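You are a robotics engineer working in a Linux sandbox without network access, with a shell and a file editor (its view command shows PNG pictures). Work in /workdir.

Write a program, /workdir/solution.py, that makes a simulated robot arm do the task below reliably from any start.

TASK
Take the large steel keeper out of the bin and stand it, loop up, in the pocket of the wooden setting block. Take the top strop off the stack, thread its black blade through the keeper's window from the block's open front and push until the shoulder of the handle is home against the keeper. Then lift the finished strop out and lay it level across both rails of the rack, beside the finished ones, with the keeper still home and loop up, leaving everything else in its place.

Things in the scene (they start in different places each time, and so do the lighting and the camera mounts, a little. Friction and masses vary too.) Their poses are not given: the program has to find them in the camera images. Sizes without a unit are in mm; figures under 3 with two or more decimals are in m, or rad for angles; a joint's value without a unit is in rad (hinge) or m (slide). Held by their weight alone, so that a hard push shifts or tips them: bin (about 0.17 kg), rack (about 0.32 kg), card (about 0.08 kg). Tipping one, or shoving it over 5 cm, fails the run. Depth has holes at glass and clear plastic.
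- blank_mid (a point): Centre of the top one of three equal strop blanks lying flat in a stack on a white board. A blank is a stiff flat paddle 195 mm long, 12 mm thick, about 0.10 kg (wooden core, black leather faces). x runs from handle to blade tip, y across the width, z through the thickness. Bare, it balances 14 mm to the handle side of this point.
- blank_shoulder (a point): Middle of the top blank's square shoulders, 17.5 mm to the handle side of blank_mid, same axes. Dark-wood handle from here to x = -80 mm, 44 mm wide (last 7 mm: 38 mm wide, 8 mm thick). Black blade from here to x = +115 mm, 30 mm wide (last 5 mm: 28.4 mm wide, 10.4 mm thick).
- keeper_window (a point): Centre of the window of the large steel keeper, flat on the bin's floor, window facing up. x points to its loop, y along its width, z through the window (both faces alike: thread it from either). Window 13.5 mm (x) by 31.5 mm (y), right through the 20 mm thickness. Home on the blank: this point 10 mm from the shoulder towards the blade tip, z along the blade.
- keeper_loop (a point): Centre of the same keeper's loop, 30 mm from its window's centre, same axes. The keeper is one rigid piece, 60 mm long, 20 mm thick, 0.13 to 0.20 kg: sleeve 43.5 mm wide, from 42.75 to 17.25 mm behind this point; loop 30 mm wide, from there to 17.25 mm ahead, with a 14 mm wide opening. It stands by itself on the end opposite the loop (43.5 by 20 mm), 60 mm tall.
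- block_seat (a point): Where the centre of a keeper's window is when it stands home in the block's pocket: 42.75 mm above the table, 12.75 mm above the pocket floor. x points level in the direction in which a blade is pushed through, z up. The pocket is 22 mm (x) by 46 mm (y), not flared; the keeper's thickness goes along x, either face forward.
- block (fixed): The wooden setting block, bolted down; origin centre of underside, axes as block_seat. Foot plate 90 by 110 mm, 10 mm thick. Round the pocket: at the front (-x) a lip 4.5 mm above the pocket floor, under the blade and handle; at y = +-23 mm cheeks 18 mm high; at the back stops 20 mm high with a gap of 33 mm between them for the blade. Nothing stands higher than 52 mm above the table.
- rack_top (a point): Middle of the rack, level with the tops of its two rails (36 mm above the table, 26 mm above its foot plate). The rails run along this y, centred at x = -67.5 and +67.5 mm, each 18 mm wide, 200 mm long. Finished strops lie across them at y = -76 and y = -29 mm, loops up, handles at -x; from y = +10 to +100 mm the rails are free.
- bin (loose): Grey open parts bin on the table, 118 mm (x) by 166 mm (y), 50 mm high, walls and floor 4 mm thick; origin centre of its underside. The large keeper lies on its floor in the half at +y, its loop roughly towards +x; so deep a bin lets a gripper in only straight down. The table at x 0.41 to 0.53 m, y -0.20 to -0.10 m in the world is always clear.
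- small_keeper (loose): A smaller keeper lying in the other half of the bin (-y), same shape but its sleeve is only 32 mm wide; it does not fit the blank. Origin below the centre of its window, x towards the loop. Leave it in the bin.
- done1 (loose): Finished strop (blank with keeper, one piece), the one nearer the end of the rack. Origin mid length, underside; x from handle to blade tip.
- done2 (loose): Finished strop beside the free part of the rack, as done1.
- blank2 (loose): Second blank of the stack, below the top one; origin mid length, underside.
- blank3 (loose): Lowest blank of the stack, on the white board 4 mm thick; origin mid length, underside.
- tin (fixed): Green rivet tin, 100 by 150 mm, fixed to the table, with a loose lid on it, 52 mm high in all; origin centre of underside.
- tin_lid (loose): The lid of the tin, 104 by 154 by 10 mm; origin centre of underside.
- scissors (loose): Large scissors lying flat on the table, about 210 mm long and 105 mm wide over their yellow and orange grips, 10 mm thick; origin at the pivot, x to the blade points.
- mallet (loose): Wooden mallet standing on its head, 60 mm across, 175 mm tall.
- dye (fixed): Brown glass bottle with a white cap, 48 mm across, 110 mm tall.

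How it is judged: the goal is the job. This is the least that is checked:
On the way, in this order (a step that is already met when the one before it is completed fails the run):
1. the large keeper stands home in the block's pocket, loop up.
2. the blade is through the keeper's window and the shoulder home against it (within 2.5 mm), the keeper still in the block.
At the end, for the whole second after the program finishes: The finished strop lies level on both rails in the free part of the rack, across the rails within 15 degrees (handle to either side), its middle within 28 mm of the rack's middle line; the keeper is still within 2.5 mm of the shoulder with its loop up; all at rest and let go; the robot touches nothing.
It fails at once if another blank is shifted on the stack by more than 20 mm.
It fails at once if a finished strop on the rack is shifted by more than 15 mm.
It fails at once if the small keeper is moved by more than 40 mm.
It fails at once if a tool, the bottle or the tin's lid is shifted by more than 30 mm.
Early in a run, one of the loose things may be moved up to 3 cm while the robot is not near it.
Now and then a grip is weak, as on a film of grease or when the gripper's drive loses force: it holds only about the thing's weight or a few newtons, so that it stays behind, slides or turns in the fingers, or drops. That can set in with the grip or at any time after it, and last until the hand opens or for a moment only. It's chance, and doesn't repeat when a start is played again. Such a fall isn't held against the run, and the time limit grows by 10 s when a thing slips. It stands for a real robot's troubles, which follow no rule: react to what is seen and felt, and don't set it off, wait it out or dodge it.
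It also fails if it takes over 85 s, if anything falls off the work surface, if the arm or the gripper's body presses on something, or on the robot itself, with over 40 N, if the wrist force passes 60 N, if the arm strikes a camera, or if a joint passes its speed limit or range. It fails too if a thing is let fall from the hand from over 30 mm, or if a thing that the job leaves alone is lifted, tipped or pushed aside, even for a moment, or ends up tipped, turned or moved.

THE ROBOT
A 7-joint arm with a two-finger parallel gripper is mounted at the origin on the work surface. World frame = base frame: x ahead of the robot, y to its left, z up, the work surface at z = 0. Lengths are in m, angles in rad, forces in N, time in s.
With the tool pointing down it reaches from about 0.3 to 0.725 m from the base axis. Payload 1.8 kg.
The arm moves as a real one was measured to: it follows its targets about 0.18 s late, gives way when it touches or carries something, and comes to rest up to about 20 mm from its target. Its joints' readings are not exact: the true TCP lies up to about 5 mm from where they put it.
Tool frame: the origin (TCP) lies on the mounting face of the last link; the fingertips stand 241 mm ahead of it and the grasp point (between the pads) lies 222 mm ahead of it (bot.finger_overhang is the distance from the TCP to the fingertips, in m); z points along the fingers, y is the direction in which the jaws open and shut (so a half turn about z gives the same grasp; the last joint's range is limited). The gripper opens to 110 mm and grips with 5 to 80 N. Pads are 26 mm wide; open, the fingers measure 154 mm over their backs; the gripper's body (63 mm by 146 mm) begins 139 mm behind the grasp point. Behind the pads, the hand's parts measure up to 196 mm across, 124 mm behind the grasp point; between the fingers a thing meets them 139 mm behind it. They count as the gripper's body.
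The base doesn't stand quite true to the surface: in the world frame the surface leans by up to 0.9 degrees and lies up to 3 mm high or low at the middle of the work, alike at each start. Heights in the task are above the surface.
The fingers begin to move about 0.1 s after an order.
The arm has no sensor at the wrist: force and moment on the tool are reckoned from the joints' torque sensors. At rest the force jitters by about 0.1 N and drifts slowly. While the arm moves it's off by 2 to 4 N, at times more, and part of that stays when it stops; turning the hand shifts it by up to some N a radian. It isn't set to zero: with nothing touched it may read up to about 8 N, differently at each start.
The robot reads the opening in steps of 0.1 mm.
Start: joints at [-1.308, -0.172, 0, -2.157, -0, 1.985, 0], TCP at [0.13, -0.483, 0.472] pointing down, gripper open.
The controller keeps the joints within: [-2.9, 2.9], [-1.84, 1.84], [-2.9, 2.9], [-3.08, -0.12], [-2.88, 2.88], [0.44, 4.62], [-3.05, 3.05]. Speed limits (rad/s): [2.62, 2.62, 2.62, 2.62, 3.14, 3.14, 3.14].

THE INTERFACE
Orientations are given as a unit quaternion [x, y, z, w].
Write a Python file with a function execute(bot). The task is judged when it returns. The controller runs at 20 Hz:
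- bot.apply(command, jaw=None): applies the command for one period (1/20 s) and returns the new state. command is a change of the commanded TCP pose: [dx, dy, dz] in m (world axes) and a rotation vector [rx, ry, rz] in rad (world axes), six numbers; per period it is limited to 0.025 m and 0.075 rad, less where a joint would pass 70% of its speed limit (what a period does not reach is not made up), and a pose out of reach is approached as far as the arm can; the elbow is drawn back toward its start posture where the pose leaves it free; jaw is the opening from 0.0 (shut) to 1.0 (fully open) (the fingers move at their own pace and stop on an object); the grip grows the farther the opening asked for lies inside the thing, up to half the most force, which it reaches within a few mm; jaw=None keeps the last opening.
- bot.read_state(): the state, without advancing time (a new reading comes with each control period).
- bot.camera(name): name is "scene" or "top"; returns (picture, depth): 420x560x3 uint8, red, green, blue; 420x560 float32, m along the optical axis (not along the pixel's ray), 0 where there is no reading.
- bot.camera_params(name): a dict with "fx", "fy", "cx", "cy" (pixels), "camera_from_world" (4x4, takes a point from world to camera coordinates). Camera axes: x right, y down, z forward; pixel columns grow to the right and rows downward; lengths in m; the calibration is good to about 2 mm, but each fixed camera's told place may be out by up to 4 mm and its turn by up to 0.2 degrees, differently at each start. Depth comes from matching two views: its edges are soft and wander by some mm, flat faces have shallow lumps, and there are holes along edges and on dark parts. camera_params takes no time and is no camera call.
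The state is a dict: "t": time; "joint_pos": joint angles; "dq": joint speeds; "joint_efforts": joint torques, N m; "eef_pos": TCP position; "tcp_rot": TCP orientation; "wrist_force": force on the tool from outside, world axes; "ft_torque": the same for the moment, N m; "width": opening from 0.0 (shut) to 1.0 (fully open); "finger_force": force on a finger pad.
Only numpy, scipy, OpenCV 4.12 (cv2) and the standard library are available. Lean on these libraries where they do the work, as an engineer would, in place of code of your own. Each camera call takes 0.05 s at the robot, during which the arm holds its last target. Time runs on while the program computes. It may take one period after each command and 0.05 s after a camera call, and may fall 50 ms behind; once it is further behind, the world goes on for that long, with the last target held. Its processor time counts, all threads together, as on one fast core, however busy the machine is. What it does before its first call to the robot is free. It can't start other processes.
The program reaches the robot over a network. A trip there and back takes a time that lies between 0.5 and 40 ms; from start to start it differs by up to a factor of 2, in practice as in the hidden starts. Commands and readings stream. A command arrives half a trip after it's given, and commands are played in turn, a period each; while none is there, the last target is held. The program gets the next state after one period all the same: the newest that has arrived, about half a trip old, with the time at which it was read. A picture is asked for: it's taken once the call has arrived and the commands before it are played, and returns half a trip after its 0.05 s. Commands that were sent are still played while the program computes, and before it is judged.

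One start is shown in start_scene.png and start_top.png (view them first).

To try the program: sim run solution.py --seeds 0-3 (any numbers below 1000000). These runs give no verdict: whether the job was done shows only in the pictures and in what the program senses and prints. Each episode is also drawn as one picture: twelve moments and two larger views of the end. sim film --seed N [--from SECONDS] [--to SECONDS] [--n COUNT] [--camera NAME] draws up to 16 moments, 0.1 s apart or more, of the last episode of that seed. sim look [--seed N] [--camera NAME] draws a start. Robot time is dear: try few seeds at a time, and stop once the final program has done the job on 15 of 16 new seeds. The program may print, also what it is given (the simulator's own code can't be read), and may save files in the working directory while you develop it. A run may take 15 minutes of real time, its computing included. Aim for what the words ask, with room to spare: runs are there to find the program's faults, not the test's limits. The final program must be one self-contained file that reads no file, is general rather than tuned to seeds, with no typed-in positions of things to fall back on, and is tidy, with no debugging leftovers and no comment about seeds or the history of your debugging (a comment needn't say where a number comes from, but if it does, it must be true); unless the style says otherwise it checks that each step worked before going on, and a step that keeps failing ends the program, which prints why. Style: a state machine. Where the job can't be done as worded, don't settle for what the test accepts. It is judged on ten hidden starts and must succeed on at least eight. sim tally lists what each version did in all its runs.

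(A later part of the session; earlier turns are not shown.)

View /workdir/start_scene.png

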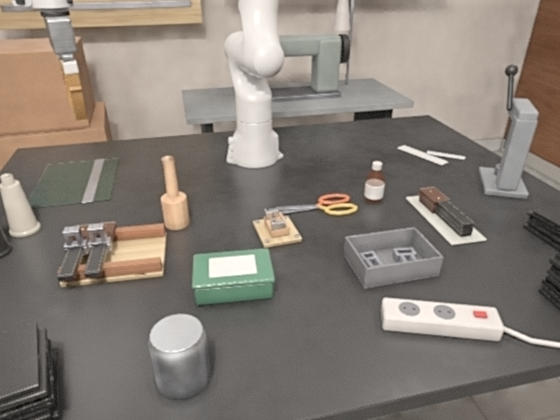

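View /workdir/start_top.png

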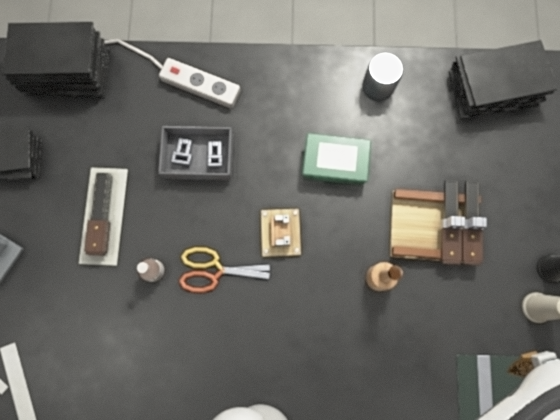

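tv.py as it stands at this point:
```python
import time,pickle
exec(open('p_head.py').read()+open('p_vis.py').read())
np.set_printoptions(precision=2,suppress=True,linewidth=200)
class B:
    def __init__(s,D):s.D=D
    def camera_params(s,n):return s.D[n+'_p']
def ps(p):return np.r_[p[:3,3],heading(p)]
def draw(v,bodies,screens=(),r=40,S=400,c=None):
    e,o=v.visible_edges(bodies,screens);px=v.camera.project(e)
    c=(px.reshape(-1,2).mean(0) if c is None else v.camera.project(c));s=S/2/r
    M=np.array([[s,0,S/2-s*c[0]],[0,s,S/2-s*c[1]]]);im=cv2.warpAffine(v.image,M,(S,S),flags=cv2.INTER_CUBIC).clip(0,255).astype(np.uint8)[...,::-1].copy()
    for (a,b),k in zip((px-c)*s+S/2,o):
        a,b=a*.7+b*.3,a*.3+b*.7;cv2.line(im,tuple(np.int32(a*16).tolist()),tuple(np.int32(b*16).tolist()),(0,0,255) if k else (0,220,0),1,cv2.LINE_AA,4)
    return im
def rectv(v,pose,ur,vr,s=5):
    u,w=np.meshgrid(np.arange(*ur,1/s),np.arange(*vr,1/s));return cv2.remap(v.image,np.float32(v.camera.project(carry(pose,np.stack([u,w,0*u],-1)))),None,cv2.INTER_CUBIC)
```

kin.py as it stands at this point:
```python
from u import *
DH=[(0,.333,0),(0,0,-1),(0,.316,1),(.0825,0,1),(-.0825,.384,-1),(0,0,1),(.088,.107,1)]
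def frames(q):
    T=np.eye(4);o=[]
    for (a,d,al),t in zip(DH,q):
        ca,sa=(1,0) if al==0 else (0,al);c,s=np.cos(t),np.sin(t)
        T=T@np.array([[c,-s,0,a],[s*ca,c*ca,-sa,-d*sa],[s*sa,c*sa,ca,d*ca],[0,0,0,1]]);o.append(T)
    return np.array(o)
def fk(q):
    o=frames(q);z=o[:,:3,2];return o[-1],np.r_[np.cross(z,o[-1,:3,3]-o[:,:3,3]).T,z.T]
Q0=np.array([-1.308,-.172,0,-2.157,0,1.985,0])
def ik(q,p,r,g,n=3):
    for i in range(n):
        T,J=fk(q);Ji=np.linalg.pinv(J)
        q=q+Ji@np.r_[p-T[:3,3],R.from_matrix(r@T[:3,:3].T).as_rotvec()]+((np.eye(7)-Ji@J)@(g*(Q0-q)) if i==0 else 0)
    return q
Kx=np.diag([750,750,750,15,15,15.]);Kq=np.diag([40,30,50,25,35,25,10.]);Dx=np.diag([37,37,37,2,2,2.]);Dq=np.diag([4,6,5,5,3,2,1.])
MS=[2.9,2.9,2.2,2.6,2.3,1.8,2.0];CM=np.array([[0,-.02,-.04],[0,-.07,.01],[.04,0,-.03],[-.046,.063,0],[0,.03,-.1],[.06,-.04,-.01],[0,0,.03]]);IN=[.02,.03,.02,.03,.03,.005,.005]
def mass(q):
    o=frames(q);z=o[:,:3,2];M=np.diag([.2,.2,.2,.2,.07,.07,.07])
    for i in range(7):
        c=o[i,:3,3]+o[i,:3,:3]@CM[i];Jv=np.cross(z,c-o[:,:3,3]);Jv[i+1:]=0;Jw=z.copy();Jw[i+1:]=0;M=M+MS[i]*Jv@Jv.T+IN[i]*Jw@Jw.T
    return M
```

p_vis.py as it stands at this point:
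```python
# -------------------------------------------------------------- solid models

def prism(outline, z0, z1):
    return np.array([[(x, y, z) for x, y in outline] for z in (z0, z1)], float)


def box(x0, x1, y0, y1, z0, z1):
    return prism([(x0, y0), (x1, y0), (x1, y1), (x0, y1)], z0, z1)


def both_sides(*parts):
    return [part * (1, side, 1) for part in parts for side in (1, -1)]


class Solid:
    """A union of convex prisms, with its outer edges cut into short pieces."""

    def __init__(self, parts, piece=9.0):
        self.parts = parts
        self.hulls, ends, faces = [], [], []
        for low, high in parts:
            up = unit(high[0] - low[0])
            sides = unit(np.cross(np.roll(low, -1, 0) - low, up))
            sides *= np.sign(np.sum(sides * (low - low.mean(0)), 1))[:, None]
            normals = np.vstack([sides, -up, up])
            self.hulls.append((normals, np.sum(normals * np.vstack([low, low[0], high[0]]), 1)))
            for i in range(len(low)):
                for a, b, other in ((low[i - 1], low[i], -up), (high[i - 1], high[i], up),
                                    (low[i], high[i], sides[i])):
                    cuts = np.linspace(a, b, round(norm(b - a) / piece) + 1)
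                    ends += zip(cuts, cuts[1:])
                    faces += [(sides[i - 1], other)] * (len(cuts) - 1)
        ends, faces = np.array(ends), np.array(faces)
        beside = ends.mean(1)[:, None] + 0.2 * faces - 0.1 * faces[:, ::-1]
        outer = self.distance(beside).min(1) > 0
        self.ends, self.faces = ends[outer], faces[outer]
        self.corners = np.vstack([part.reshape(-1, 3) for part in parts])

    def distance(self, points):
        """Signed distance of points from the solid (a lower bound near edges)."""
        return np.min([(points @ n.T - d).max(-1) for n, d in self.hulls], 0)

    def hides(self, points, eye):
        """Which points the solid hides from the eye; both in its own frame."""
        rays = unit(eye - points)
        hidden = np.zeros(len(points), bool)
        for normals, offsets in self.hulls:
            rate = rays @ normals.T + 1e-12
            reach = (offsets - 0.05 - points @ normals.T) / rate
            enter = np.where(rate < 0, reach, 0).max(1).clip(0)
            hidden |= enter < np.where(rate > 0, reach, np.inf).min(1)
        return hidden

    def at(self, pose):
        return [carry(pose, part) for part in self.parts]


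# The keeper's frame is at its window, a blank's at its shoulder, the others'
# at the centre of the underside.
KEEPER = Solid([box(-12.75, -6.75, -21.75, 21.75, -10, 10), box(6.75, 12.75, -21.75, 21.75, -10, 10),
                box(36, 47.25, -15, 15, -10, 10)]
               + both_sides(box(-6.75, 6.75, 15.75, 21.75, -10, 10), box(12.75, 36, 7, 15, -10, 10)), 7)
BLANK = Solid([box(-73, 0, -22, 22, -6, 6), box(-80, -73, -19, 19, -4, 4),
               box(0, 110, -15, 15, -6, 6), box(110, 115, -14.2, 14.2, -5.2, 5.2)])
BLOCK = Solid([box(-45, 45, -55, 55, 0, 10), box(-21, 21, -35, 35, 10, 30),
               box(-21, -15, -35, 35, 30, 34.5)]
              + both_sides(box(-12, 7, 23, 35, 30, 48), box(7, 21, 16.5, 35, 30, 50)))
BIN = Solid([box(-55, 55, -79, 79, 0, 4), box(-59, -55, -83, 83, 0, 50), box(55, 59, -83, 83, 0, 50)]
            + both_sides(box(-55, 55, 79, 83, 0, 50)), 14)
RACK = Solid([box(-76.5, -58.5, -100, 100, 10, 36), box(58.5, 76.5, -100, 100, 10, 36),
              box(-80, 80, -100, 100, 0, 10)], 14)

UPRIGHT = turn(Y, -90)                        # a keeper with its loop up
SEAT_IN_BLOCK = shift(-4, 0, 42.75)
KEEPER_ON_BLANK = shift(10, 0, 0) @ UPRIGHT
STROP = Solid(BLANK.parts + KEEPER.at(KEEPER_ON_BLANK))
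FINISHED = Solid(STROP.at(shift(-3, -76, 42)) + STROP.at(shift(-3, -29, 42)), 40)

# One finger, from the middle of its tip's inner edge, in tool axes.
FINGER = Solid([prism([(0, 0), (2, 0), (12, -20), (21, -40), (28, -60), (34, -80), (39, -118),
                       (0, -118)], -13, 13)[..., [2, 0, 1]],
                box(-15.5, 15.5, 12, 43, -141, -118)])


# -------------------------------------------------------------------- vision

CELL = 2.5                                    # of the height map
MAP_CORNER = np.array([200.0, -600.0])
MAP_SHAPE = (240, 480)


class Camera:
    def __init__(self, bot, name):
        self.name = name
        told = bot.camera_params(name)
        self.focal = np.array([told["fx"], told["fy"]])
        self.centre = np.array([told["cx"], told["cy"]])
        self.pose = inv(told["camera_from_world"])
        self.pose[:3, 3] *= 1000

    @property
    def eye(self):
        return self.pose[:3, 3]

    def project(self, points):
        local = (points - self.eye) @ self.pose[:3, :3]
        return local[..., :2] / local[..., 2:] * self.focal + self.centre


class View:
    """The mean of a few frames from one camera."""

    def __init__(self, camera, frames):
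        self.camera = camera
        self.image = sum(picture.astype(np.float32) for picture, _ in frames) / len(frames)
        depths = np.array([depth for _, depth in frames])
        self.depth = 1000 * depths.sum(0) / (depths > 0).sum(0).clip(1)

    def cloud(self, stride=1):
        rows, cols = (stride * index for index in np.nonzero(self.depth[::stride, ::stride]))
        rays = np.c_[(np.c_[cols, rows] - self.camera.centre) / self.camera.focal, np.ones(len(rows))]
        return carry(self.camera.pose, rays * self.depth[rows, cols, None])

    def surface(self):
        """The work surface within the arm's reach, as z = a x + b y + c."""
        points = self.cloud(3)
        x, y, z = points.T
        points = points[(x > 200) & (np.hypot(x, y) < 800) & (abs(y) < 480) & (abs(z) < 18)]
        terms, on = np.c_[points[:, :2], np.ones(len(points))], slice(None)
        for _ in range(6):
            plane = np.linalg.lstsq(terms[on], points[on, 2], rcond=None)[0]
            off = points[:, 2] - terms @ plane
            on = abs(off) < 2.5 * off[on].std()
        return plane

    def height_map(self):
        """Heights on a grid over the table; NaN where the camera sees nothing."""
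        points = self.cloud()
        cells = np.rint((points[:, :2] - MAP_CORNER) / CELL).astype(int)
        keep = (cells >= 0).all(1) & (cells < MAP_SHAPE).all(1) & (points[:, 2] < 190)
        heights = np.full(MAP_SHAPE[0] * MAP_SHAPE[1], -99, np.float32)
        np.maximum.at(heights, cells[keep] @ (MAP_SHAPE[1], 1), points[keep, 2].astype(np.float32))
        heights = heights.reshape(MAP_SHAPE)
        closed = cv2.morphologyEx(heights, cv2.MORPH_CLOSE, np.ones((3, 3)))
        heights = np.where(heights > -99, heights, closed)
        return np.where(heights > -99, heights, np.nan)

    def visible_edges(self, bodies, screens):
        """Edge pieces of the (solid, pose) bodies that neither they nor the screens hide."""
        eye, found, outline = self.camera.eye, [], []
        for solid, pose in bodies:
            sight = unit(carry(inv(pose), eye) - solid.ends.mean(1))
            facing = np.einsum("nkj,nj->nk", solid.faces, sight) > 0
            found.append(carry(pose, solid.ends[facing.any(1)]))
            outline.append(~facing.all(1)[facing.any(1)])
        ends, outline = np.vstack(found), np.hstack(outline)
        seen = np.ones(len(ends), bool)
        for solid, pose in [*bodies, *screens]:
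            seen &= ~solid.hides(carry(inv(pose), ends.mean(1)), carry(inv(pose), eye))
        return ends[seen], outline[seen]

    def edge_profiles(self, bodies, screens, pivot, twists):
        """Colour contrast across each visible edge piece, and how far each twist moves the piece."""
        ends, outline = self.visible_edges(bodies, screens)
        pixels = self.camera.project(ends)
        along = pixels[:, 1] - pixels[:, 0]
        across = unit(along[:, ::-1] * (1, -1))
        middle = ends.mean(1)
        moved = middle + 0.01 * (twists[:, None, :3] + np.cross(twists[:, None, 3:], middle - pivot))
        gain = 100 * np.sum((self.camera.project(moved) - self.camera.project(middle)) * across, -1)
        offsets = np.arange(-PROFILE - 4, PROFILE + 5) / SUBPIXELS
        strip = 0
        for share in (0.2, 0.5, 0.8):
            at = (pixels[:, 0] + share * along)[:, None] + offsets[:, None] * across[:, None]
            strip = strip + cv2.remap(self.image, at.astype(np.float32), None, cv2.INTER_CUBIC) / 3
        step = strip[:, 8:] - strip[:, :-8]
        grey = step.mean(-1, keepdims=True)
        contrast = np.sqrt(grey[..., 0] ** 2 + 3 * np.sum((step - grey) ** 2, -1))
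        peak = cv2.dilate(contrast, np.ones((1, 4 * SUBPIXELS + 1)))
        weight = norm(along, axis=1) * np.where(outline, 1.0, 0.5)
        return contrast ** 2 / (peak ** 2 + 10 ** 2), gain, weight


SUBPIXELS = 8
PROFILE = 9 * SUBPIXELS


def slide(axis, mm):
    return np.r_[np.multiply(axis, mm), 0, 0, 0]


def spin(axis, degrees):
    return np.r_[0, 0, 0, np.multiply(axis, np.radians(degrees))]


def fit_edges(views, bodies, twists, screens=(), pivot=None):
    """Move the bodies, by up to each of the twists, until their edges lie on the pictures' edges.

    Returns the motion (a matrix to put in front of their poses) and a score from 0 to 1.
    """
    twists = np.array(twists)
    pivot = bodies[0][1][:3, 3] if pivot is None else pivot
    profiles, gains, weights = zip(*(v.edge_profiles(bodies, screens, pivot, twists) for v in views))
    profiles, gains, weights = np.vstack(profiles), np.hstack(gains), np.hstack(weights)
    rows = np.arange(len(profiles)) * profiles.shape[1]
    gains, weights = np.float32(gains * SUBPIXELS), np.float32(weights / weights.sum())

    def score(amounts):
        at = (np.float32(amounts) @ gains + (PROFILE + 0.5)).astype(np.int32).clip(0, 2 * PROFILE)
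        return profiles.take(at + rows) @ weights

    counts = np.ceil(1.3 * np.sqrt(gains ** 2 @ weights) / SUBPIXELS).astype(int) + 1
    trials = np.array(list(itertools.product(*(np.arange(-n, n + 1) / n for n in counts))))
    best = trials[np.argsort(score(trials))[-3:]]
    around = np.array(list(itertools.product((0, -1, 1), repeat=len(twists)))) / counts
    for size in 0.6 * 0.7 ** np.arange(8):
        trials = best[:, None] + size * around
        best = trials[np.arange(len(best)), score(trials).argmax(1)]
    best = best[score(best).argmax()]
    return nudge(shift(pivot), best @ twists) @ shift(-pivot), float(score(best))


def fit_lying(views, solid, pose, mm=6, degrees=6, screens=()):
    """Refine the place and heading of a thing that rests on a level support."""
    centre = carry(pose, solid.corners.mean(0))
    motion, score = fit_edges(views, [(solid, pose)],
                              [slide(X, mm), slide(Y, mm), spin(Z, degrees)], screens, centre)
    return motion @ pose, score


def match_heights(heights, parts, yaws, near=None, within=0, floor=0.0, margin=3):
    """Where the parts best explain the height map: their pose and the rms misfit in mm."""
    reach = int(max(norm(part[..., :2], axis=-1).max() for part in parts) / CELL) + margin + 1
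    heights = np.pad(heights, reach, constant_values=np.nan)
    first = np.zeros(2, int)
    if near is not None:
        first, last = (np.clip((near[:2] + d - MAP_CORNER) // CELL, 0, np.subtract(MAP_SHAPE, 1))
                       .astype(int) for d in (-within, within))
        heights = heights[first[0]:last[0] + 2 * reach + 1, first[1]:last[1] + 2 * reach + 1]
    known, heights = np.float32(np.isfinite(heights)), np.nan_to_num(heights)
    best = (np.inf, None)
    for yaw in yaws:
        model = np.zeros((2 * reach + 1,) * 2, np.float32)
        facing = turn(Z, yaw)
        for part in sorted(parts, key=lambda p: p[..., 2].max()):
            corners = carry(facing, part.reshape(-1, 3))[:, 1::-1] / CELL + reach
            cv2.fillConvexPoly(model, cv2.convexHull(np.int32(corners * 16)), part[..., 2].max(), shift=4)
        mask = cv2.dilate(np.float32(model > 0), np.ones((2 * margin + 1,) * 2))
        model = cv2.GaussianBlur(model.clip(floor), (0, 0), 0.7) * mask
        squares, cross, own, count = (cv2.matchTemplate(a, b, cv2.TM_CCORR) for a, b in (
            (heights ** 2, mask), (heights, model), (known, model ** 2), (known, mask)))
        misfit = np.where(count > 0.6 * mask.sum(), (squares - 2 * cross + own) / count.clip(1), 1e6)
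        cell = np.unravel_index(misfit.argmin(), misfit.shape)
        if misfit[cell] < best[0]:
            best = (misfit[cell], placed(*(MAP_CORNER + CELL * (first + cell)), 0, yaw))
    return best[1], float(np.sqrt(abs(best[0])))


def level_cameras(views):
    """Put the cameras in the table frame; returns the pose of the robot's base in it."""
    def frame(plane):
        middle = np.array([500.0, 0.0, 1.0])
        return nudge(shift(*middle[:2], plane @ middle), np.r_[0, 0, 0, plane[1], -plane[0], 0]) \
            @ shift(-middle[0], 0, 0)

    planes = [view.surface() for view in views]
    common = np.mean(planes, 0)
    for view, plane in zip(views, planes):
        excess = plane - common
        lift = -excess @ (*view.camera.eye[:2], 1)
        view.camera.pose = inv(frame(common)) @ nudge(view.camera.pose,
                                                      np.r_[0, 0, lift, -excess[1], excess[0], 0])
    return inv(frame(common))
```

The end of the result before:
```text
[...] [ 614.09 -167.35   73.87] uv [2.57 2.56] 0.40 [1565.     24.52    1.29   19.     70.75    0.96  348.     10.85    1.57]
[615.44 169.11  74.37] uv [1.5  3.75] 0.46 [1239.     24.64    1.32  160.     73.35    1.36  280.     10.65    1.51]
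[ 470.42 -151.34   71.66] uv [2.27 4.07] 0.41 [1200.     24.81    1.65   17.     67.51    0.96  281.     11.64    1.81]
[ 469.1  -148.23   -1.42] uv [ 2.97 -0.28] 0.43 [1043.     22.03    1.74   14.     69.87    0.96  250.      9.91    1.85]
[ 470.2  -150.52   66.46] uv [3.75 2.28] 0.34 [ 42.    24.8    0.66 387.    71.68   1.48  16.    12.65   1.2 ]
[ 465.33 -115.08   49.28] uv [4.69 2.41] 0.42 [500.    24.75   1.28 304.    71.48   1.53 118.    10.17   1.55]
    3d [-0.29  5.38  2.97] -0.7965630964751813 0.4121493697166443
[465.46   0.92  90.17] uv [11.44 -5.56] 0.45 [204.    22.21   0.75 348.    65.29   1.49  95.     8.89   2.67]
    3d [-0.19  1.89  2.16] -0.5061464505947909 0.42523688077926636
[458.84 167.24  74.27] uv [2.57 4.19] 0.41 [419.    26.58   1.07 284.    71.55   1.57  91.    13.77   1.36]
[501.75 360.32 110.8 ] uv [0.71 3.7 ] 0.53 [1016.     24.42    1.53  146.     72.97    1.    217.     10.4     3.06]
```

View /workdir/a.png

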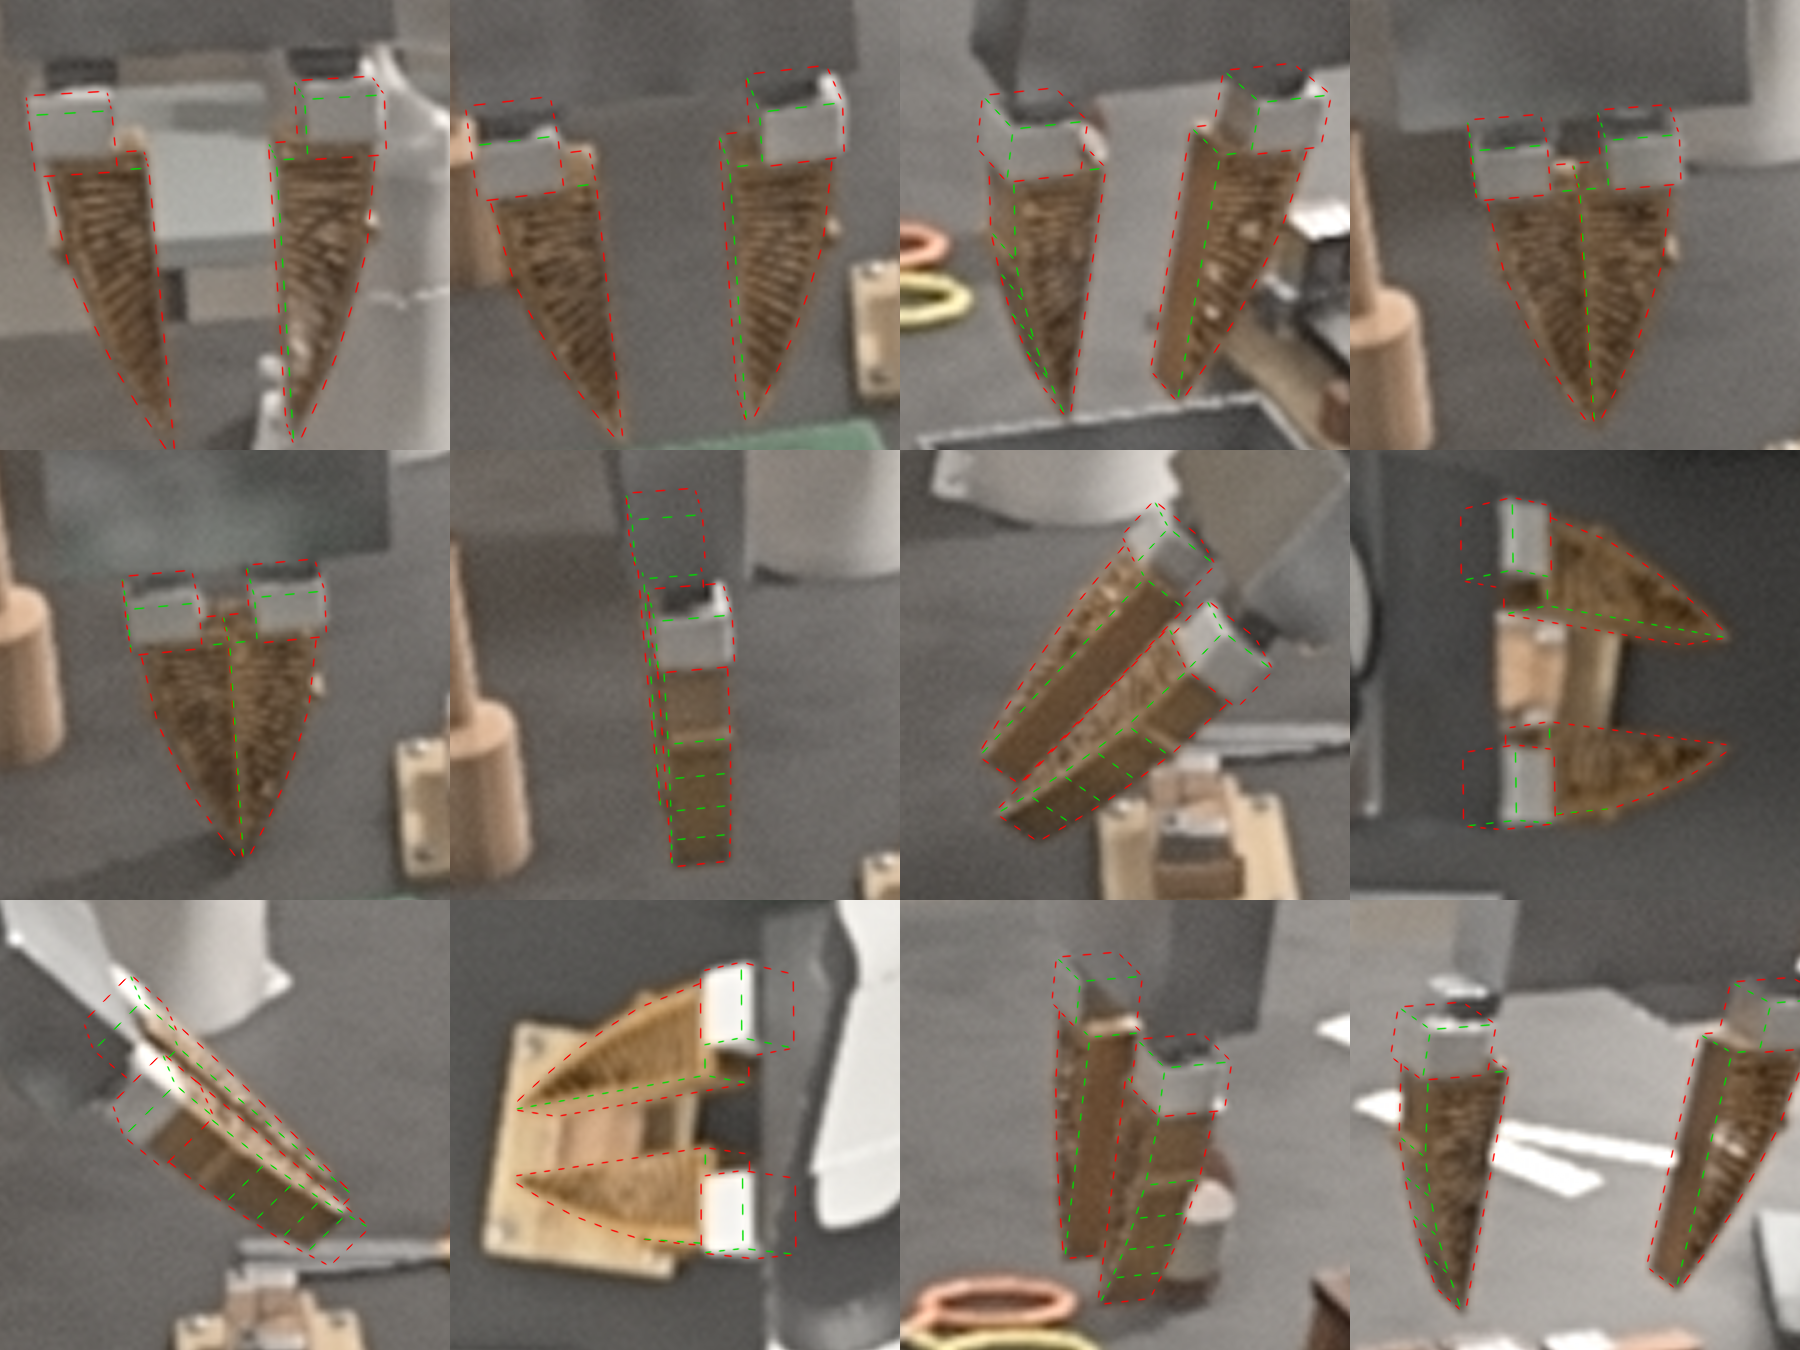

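```bash
cd /workdir; python3 - <<'E'
s=open('p_vis.py').read()
s=s.replace("""            found.append(carry(pose, solid.ends[facing.any(1)]))
            outline.append(~facing.all(1)[facing.any(1)])
""","""            sharp = np.sum(solid.faces[:, 0] * solid.faces[:, 1], 1) < 0.8
            shows = facing.any(1) & (sharp | ~facing.all(1))
            found.append(carry(pose, solid.ends[shows]))
            outline.append(~facing.all(1)[shows])
""")
open('p_vis.py','w').write(s)
E
cat > v.py <<'E'
from tv import *
D=pickle.load(open('d/ex1.pk','rb'));b=B(D);I=D['I']
cams=[Camera(b,n) for n in('top','scene')];top,sc=[View(c,[I[0][c.name]]) for c in cams];base=level_cameras([top,sc]);H=top.height_map()
bl,m1=match_heights(H,BLOCK.parts,range(-110,-69,5));bl,_=fit_lying([top],BLOCK,bl)
m,s=fit_edges([sc],[(BLOCK,bl)],[slide(X,14),slide(Y,12)]);cams[1].pose=inv(m)@cams[1].pose
BODY=Solid([box(-25,25,-73,73,-230,-158)],40);C=[]
for J in I[1:]:
    s=J['s'];T=shift(s['eef_pos']*1e3);T[:3,:3]=Rotation.from_quat(s['tcp_rot']).as_matrix();T=shift(0,2.5,1.4)@base@T@shift(0,0,241)
    for c in cams[0 if abs(T[2,2])<.9 else 1:]:C.append((View(c,[J[c.name]]),T,s['width']*55))
def ev(x,show=False):
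    F=Solid([prism([(x[14],x[0]),(x[1],x[0]),(x[2],-20),(x[3],-40),(x[4],-60),(x[5],-80),(x[6],x[7]),(x[14],x[7])],-x[13],x[13])[...,[2,0,1]],box(-x[8],x[8],x[9],x[10],x[11],x[7])]);S=[];ims=[]
    for v,T,w in C:
        bod=[(F,T@turn(Z,a)@shift(0,w,0)) for a in(0,180)];ray=unit(T[:3,3]-v.camera.eye);u=unit(np.cross(ray,Z));ww=np.cross(u,ray);rg=10 if show else 3
        m,k=fit_edges([v],bod,[slide(u,rg),slide(ww,rg)],[(BODY,T)]);S.append(k)
        if show:print(v.camera.name,np.array([m[:3,3]@u,m[:3,3]@ww,k]));ims.append(draw(v,[(a,m@p) for a,p in bod],[(BODY,T)],r=40,S=450))
    if show:cv2.imwrite('a.png',np.vstack([np.hstack(ims[i:i+4]) for i in(0,4,8)]))
    return np.mean(S)
x=np.array([0,2,12,21,28,34,39,-120,15.5,12,43,-141,0,13,0.]);f=ev(x)
for st in(1.5,1,1,.5,.5):
    for i in range(len(x)):
        if i in(0,12):continue
        for d in(st,-st):
            y=x.copy();y[i]+=d;g=ev(y)
            if g>f:x,f=y,g;break
    print(x,f)
ev(x,True)
E
OPENBLAS_NUM_THREADS=1 python3 -W ignore v.py
```

View /workdir/a.png

```text
[   0.     2.    13.5   22.5   29.5   35.5   39.  -118.5   14.    12.    43.  -142.5    0.    11.5    0. ] 0.5246247798204422
[   0.     3.    14.5   23.5   29.5   35.5   40.  -118.5   14.    12.    43.  -143.5    0.    11.5    0. ] 0.5268647397557894
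[   0.     3.    13.5   23.5   29.5   35.5   39.  -118.5   14.    12.    43.  -143.5    0.    11.5    0. ] 0.527665505806605
[   0.     2.5   13.5   23.5   29.5   36.    39.  -119.    14.5   12.    43.  -143.5    0.    11.5    0.5] 0.5305779700477918
[   0.     2.5   14.    23.5   29.5   36.    39.  -119.    14.    12.    43.  -143.5    0.    11.5    0.5] 0.530790793399016
scene [-0.29  0.04  0.57]
scene [ 0.81 -0.53  0.52]
scene [-0.22  0.55  0.59]
scene [0.1  0.64 0.49]
scene [0.68 1.12 0.53]
scene [1.77 0.26 0.43]
top [-1.55 -0.83  0.54]
scene [ 2.95 -0.19  0.51]
top [1.16 0.   0.52]
scene [12.25 -8.22  0.5 ]
scene [-0.57  0.92  0.52]
scene [-0.93  1.38  0.66]
```

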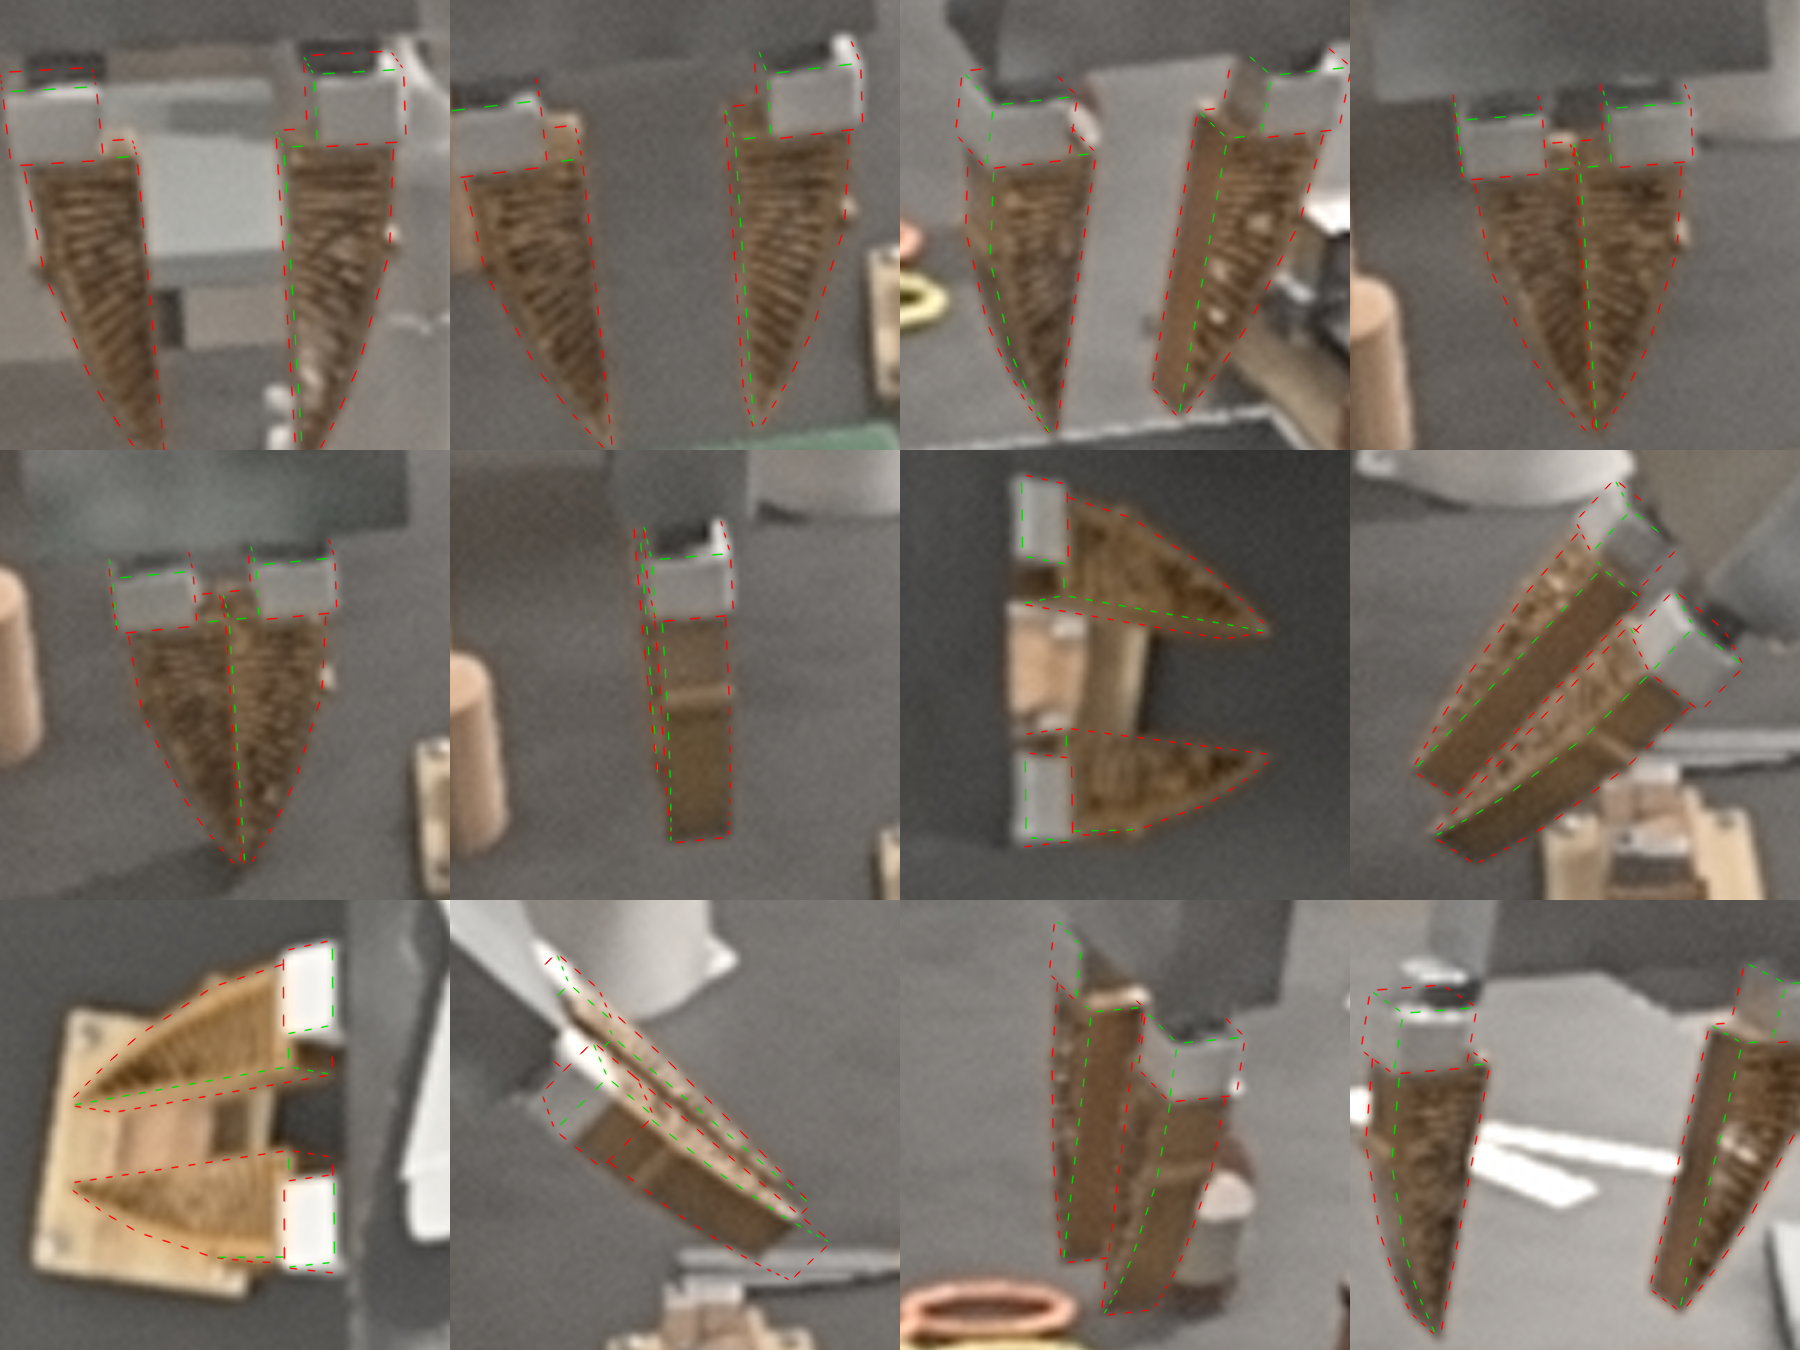

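```bash
cd /workdir; python3 - <<'E'
s=open('p_vis.py').read()
a=s.index('FINGER = ');b=s.index('# ----',a)
s=s[:a]+'''FINGER = Solid([prism([(0.3, 0), (2.5, 0), (13.5, -20), (23, -40), (29.5, -60), (35.5, -80),
                       (39, -119), (0.3, -119)], -12, 12)[..., [2, 0, 1]],
                box(-14.5, 14.5, 12, 43, -143.5, -119)])
PALM_FACE = 25.0
PALM = Solid([box(-PALM_FACE, PALM_FACE, -73, 73, -230, -158), box(-50, 50, -50, 50, -440, -230)], 60)


'''+s[b:]
open('p_vis.py','w').write(s)
E
cat > p_arm.py <<'E'
# ----------------------------------------------------------------------- arm

LINKS = [(0, .333, 0), (0, 0, -1), (0, .316, 1), (.0825, 0, 1),     # a, d, sin(alpha); m
         (-.0825, .384, -1), (0, 0, 1), (.088, .107, 1)]
# The arm's stiffness, damping and joint friction (SI), estimated from its logged motion.
TOOL_STIFFNESS, JOINT_STIFFNESS = np.repeat([600, 15], 3), np.diag([40, 30, 50, 25, 35, 25, 10])
TOOL_DAMPING, JOINT_DAMPING = np.repeat([45, 1.5], 3), np.diag([2.5, 6, 3.5, 5, 2.6, 1.5, 0.8])
FRICTION = np.array([0.7, 1.4, 0.7, 1.1, 0.65, 0.7, 0.42])
SAG = 2.5                                     # mm by which the empty arm hangs below its target
TO_SI = np.repeat([1e-3, 1], 3)
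FULL_OPENING = 110.0
G = dict(a=.8, e1=.001, e2=.002, kp=.3, ki=2., kf=1., v0=.01, kd=.05)


def jacobian(joints):
    frame, frames = np.eye(4), []
    for (a, d, sa), angle in zip(LINKS, joints):
        ca, c, s = 1 - abs(sa), np.cos(angle), np.sin(angle)
        frame = frame @ [[c, -s, 0, a], [s * ca, c * ca, -sa, -d * sa],
                         [s * sa, c * sa, ca, d * ca], [0, 0, 0, 1]]
        frames.append(frame)
    axes, origins = np.array(frames)[:, :3, 2], np.array(frames)[:, :3, 3]
    return np.vstack([np.cross(axes, origins[-1] - origins).T, axes.T])


class Arm:
    """Servos a tool frame, fixed to the hand, along a path.

    The hand frame has the TCP's axes and lies midway between the fingertips.
    """

    def __init__(self, bot, base):
        self.bot, self.base = bot, base
        self.tips = shift(0, 0, 1000 * bot.finger_overhang)
        self.state = bot.read_state()
        self.command = shift(0, 0, SAG) @ self.flange
        self.opening = FULL_OPENING
        self.load = 3.0                       # N that the arm does not make up for itself
        self.trim = np.zeros(7)               # integrated joint torques
        self.last_error = np.zeros(7)
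        self.forces = deque([self.state["wrist_force"]], 6)
        self.use_tool(np.eye(4))

    @property
    def flange(self):
        pose = shift(1000 * self.state["eef_pos"])
        pose[:3, :3] = Rotation.from_quat(self.state["tcp_rot"]).as_matrix()
        return pose

    @property
    def hand(self):
        return self.base @ self.flange @ self.tips

    @property
    def pose(self):
        return self.hand @ self.tool

    @property
    def width(self):
        return self.state["width"] * FULL_OPENING

    def use_tool(self, tool):
        self.tool = tool
        self.target = self.expected = self.pose

    def step(self, target=None, free=(), push=(0, 0, 0)):
        """One period.  Along the free directions the tool floats, driven by the push (N)."""
        target = self.target if target is None else target
        pose = self.pose
        advance = between(self.target, target)
        loose = sum((np.outer(d, d) for d in free), np.zeros((3, 3)))
        advance[:3] -= loose @ advance[:3]
        self.target, self.expected = (shift(loose @ (pose - p)[:3, 3]) @ p for p in (target, self.expected))
        error = between(pose, self.expected)
        self.expected = nudge(self.expected, 0.33 * between(self.expected, self.target))

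        at_flange = jacobian(self.state["joint_pos"])
        lever = self.flange[:3, :3] @ (self.tips @ self.tool)[:3, 3] / 1000
        at_tool = np.vstack([at_flange[:3] + np.cross(at_flange[3:].T, lever).T, at_flange[3:]])
        at_tool = np.kron(np.eye(2), self.base[:3, :3]) @ at_tool
        stiffness = at_flange.T * TOOL_STIFFNESS @ at_flange + JOINT_STIFFNESS
        damping = at_flange.T * TOOL_DAMPING @ at_flange + JOINT_DAMPING
        error, rate = (np.array([error, advance / DT]) * TO_SI) @ np.linalg.pinv(at_tool).T

        ahead = error + G['kd'] * (error - self.last_error) / DT
        self.last_error = error
        urge = np.clip(ahead / np.repeat([G['e1'], G['e2']], [4, 3]), -1, 1)
        calm = 1 / (1 + (norm(rate) / 0.3) ** 2)
        self.trim += DT * calm * (G['ki'] * stiffness @ error + G['kf'] * FRICTION * urge)
        self.trim = np.clip(self.trim, -5 * FRICTION, 5 * FRICTION)
        torque = (G['a'] * FRICTION * np.clip(urge + rate / G['v0'], -1, 1) + self.trim
                  + G['kp'] * stiffness @ ahead + damping @ rate
                  + at_tool[:3].T @ push + at_flange[2] * self.load)
        lead = at_flange @ np.linalg.solve(stiffness, torque) / TO_SI
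        change = between(self.command, nudge(inv(self.base) @ self.target @ inv(self.tips @ self.tool), lead))
        change /= max(1, norm(change[:3]) / 24.5, norm(change[3:]) / 0.073)
        self.command = nudge(self.command, change)
        self.state = self.bot.apply(change * TO_SI, self.opening / FULL_OPENING)
        self.forces.append(self.state["wrist_force"])
E
cat > osim.py <<'E'
import os;os.environ['OPENBLAS_NUM_THREADS']='1'
import kin
from tv import *
exec(open('p_arm.py').read())
DOWN=turn(X,180)
class Fake:
    finger_overhang=.241
    def __init__(s,T,seed):
        r=np.random.default_rng(seed);F=T@shift(0,0,-241);s.p=F[:3,3]/1e3;s.r=F[:3,:3];q=np.array([0,0,0,-2.2,0,2.2,-np.radians(heading(T))]);s.g=np.array([0,1,1,1,1,1,0])*.034
        for i in range(40):q=kin.ik(q,s.p,s.r,s.g,1)
        s.qd=q;s.qf=q.copy();s.q=kin.ik(q,s.p-[0,0,.0025],s.r,0);s.v=np.zeros(7);s.f=FRICTION*r.uniform(.75,1.35,7);s.mg=r.uniform(2,5);s.M=kin.mass(q)*1.4;s.b=r.normal(0,.15,7)*FRICTION
        d=[1,3,5,7][seed%4];s.tf=[.09,.07,.05,.05][seed%4];s.buf=deque([q]*(d+1),d+1);s.t=0;s.kx=r.uniform(550,700)
    def read_state(s):
        T,_=kin.fk(s.q);return dict(t=s.t,joint_pos=s.q.copy(),eef_pos=T[:3,3],tcp_rot=Rotation.from_matrix(T[:3,:3]).as_quat(),wrist_force=np.zeros(3),width=1)
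    def apply(s,c,j):
        s.p=s.p+c[:3];s.r=Rotation.from_rotvec(c[3:]).as_matrix()@s.r;q0=s.qd;s.qd=kin.ik(s.qd,s.p,s.r,s.g,2);J=kin.fk(s.q)[1]
        K=J.T*np.repeat([s.kx,15],3)@J+JOINT_STIFFNESS;D=J.T*TOOL_DAMPING@J+JOINT_DAMPING;h=.01;A=inv(s.M+h*D);lam=np.zeros(7)
        for k in range(5):
            s.buf.append(q0+(s.qd-q0)*(k+1)/5);s.qf+=(s.buf[0]-s.qf)*(1-np.exp(-h/s.tf))
            v=A@(s.M@s.v+h*(K@(s.qf-s.q)-J[2]*s.mg+s.b)+lam)
            for it in range(8):
                for i in range(7):
                    n=min(max(lam[i]-v[i]/A[i,i],-s.f[i]*h),s.f[i]*h)
                    if n!=lam[i]:v+=A[i]*(n-lam[i]);lam[i]=n
            s.v=v;s.q=s.q+h*v
        s.t+=.05;return s.read_state()
def trial(g,seed):
    G.update(g)
    if seed%3==0:T=placed(470,0,100,90)@turn(Y,-45)@DOWN;tool=inv(T)@shift(470,0,60)
    else:T=placed(470,170,60,-90)@DOWN;tool=shift(135,0,0)
    arm=Arm(Fake(shift(40,-60,40)@T,seed),np.eye(4));arm.use_tool(tool);E=[];W=[];goal=T@tool
    for d,n,hold,lin in(((0,0,0),20,24,0),((2,0,0),5,20,0),((0,0,-2),5,20,0),((0,-20,0),24,10,1),((0,0,-25),24,10,1),((-3,1,1),6,24,0)):
        goal=shift(d)@goal;st=arm.target;tw=between(st,goal)
        for i in range(1,n+hold+1):
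            a=min(1,i/n);a=a if lin else a*a*(3-2*a);arm.step(nudge(st,tw*a));e=between(arm.pose,arm.expected);E.append(e);W.append(i>n+7 or lin)
            if lin:e[:3]*=np.array(d)==0
    E=np.array(E);W=np.array(W,bool);return np.sqrt(np.mean(norm(E[W,:3],axis=1)**2)+np.mean(norm(E[W,3:]*80,axis=1)**2)),E
def cost(g):return np.mean([trial(g,s)[0] for s in range(4)])
if __name__=='__main__':
    from multiprocessing import Pool
    ks=list(G);m=np.log([G[k] for k in ks]);sd=np.ones(len(m))*.6;r=np.random.default_rng(0);print(cost(dict(G)),cost(dict(G,a=0,kf=0)))
    with Pool(4) as P:
        for it in range(8):
            Xs=m+sd*r.normal(size=(40,len(m)));c=np.array(P.map(cost,[dict(zip(ks,np.exp(x))) for x in Xs]));el=Xs[np.argsort(c)[:9]];m=el.mean(0);sd=.5*sd+.5*el.std(0);print(np.sort(c)[:3],dict(zip(ks,np.exp(m).round(4).tolist())))
    g=dict(zip(ks,np.exp(m)));S=[]
    for s in range(4,11):
        c,E=trial(g,s);S.append((str(c),(E*[1,1,1,57,57,57]).clip(-3,3)))
    kin.plot('a.png',np.arange(len(E))*.05,S)
E
time python3 osim.py
```

View /workdir/a.png

```text
1.3378929524969947 2.1605431452904593
[1.1  1.15 1.17] {'a': 0.6754, 'e1': 0.0011, 'e2': 0.0019, 'kp': 0.3168, 'ki': 1.5957, 'kf': 0.7736, 'v0': 0.0175, 'kd': 0.0945}
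[1.03 1.14 1.16] {'a': 0.7612, 'e1': 0.0013, 'e2': 0.0018, 'kp': 0.3507, 'ki': 1.4675, 'kf': 0.7109, 'v0': 0.0166, 'kd': 0.1051}
[1.08 1.1  1.12] {'a': 0.7284, 'e1': 0.0013, 'e2': 0.0017, 'kp': 0.3519, 'ki': 1.5101, 'kf': 0.6544, 'v0': 0.0106, 'kd': 0.1065}
[1.03 1.05 1.05] {'a': 0.8024, 'e1': 0.0012, 'e2': 0.0014, 'kp': 0.3577, 'ki': 1.489, 'kf': 0.5815, 'v0': 0.0105, 'kd': 0.1216}
[0.99 1.   1.  ] {'a': 0.9442, 'e1': 0.0012, 'e2': 0.0012, 'kp': 0.2957, 'ki': 1.4011, 'kf': 0.5576, 'v0': 0.012, 'kd': 0.1468}
[0.98 0.99 1.  ] {'a': 0.9772, 'e1': 0.001, 'e2': 0.0009, 'kp': 0.2941, 'ki': 1.1359, 'kf': 0.538, 'v0': 0.0136, 'kd': 0.1397}
[0.96 0.96 0.96] {'a': 1.0111, 'e1': 0.0011, 'e2': 0.0009, 'kp': 0.2757, 'ki': 0.8528, 'kf': 0.5017, 'v0': 0.0136, 'kd': 0.1586}
[0.93 0.94 0.96] {'a': 1.0388, 'e1': 0.0012, 'e2': 0.0006, 'kp': 0.277, 'ki': 0.8359, 'kf': 0.447, 'v0': 0.0125, 'kd': 0.1485}

real	3m27.003s
user	11m18.992s
sys	0m0.239s
```

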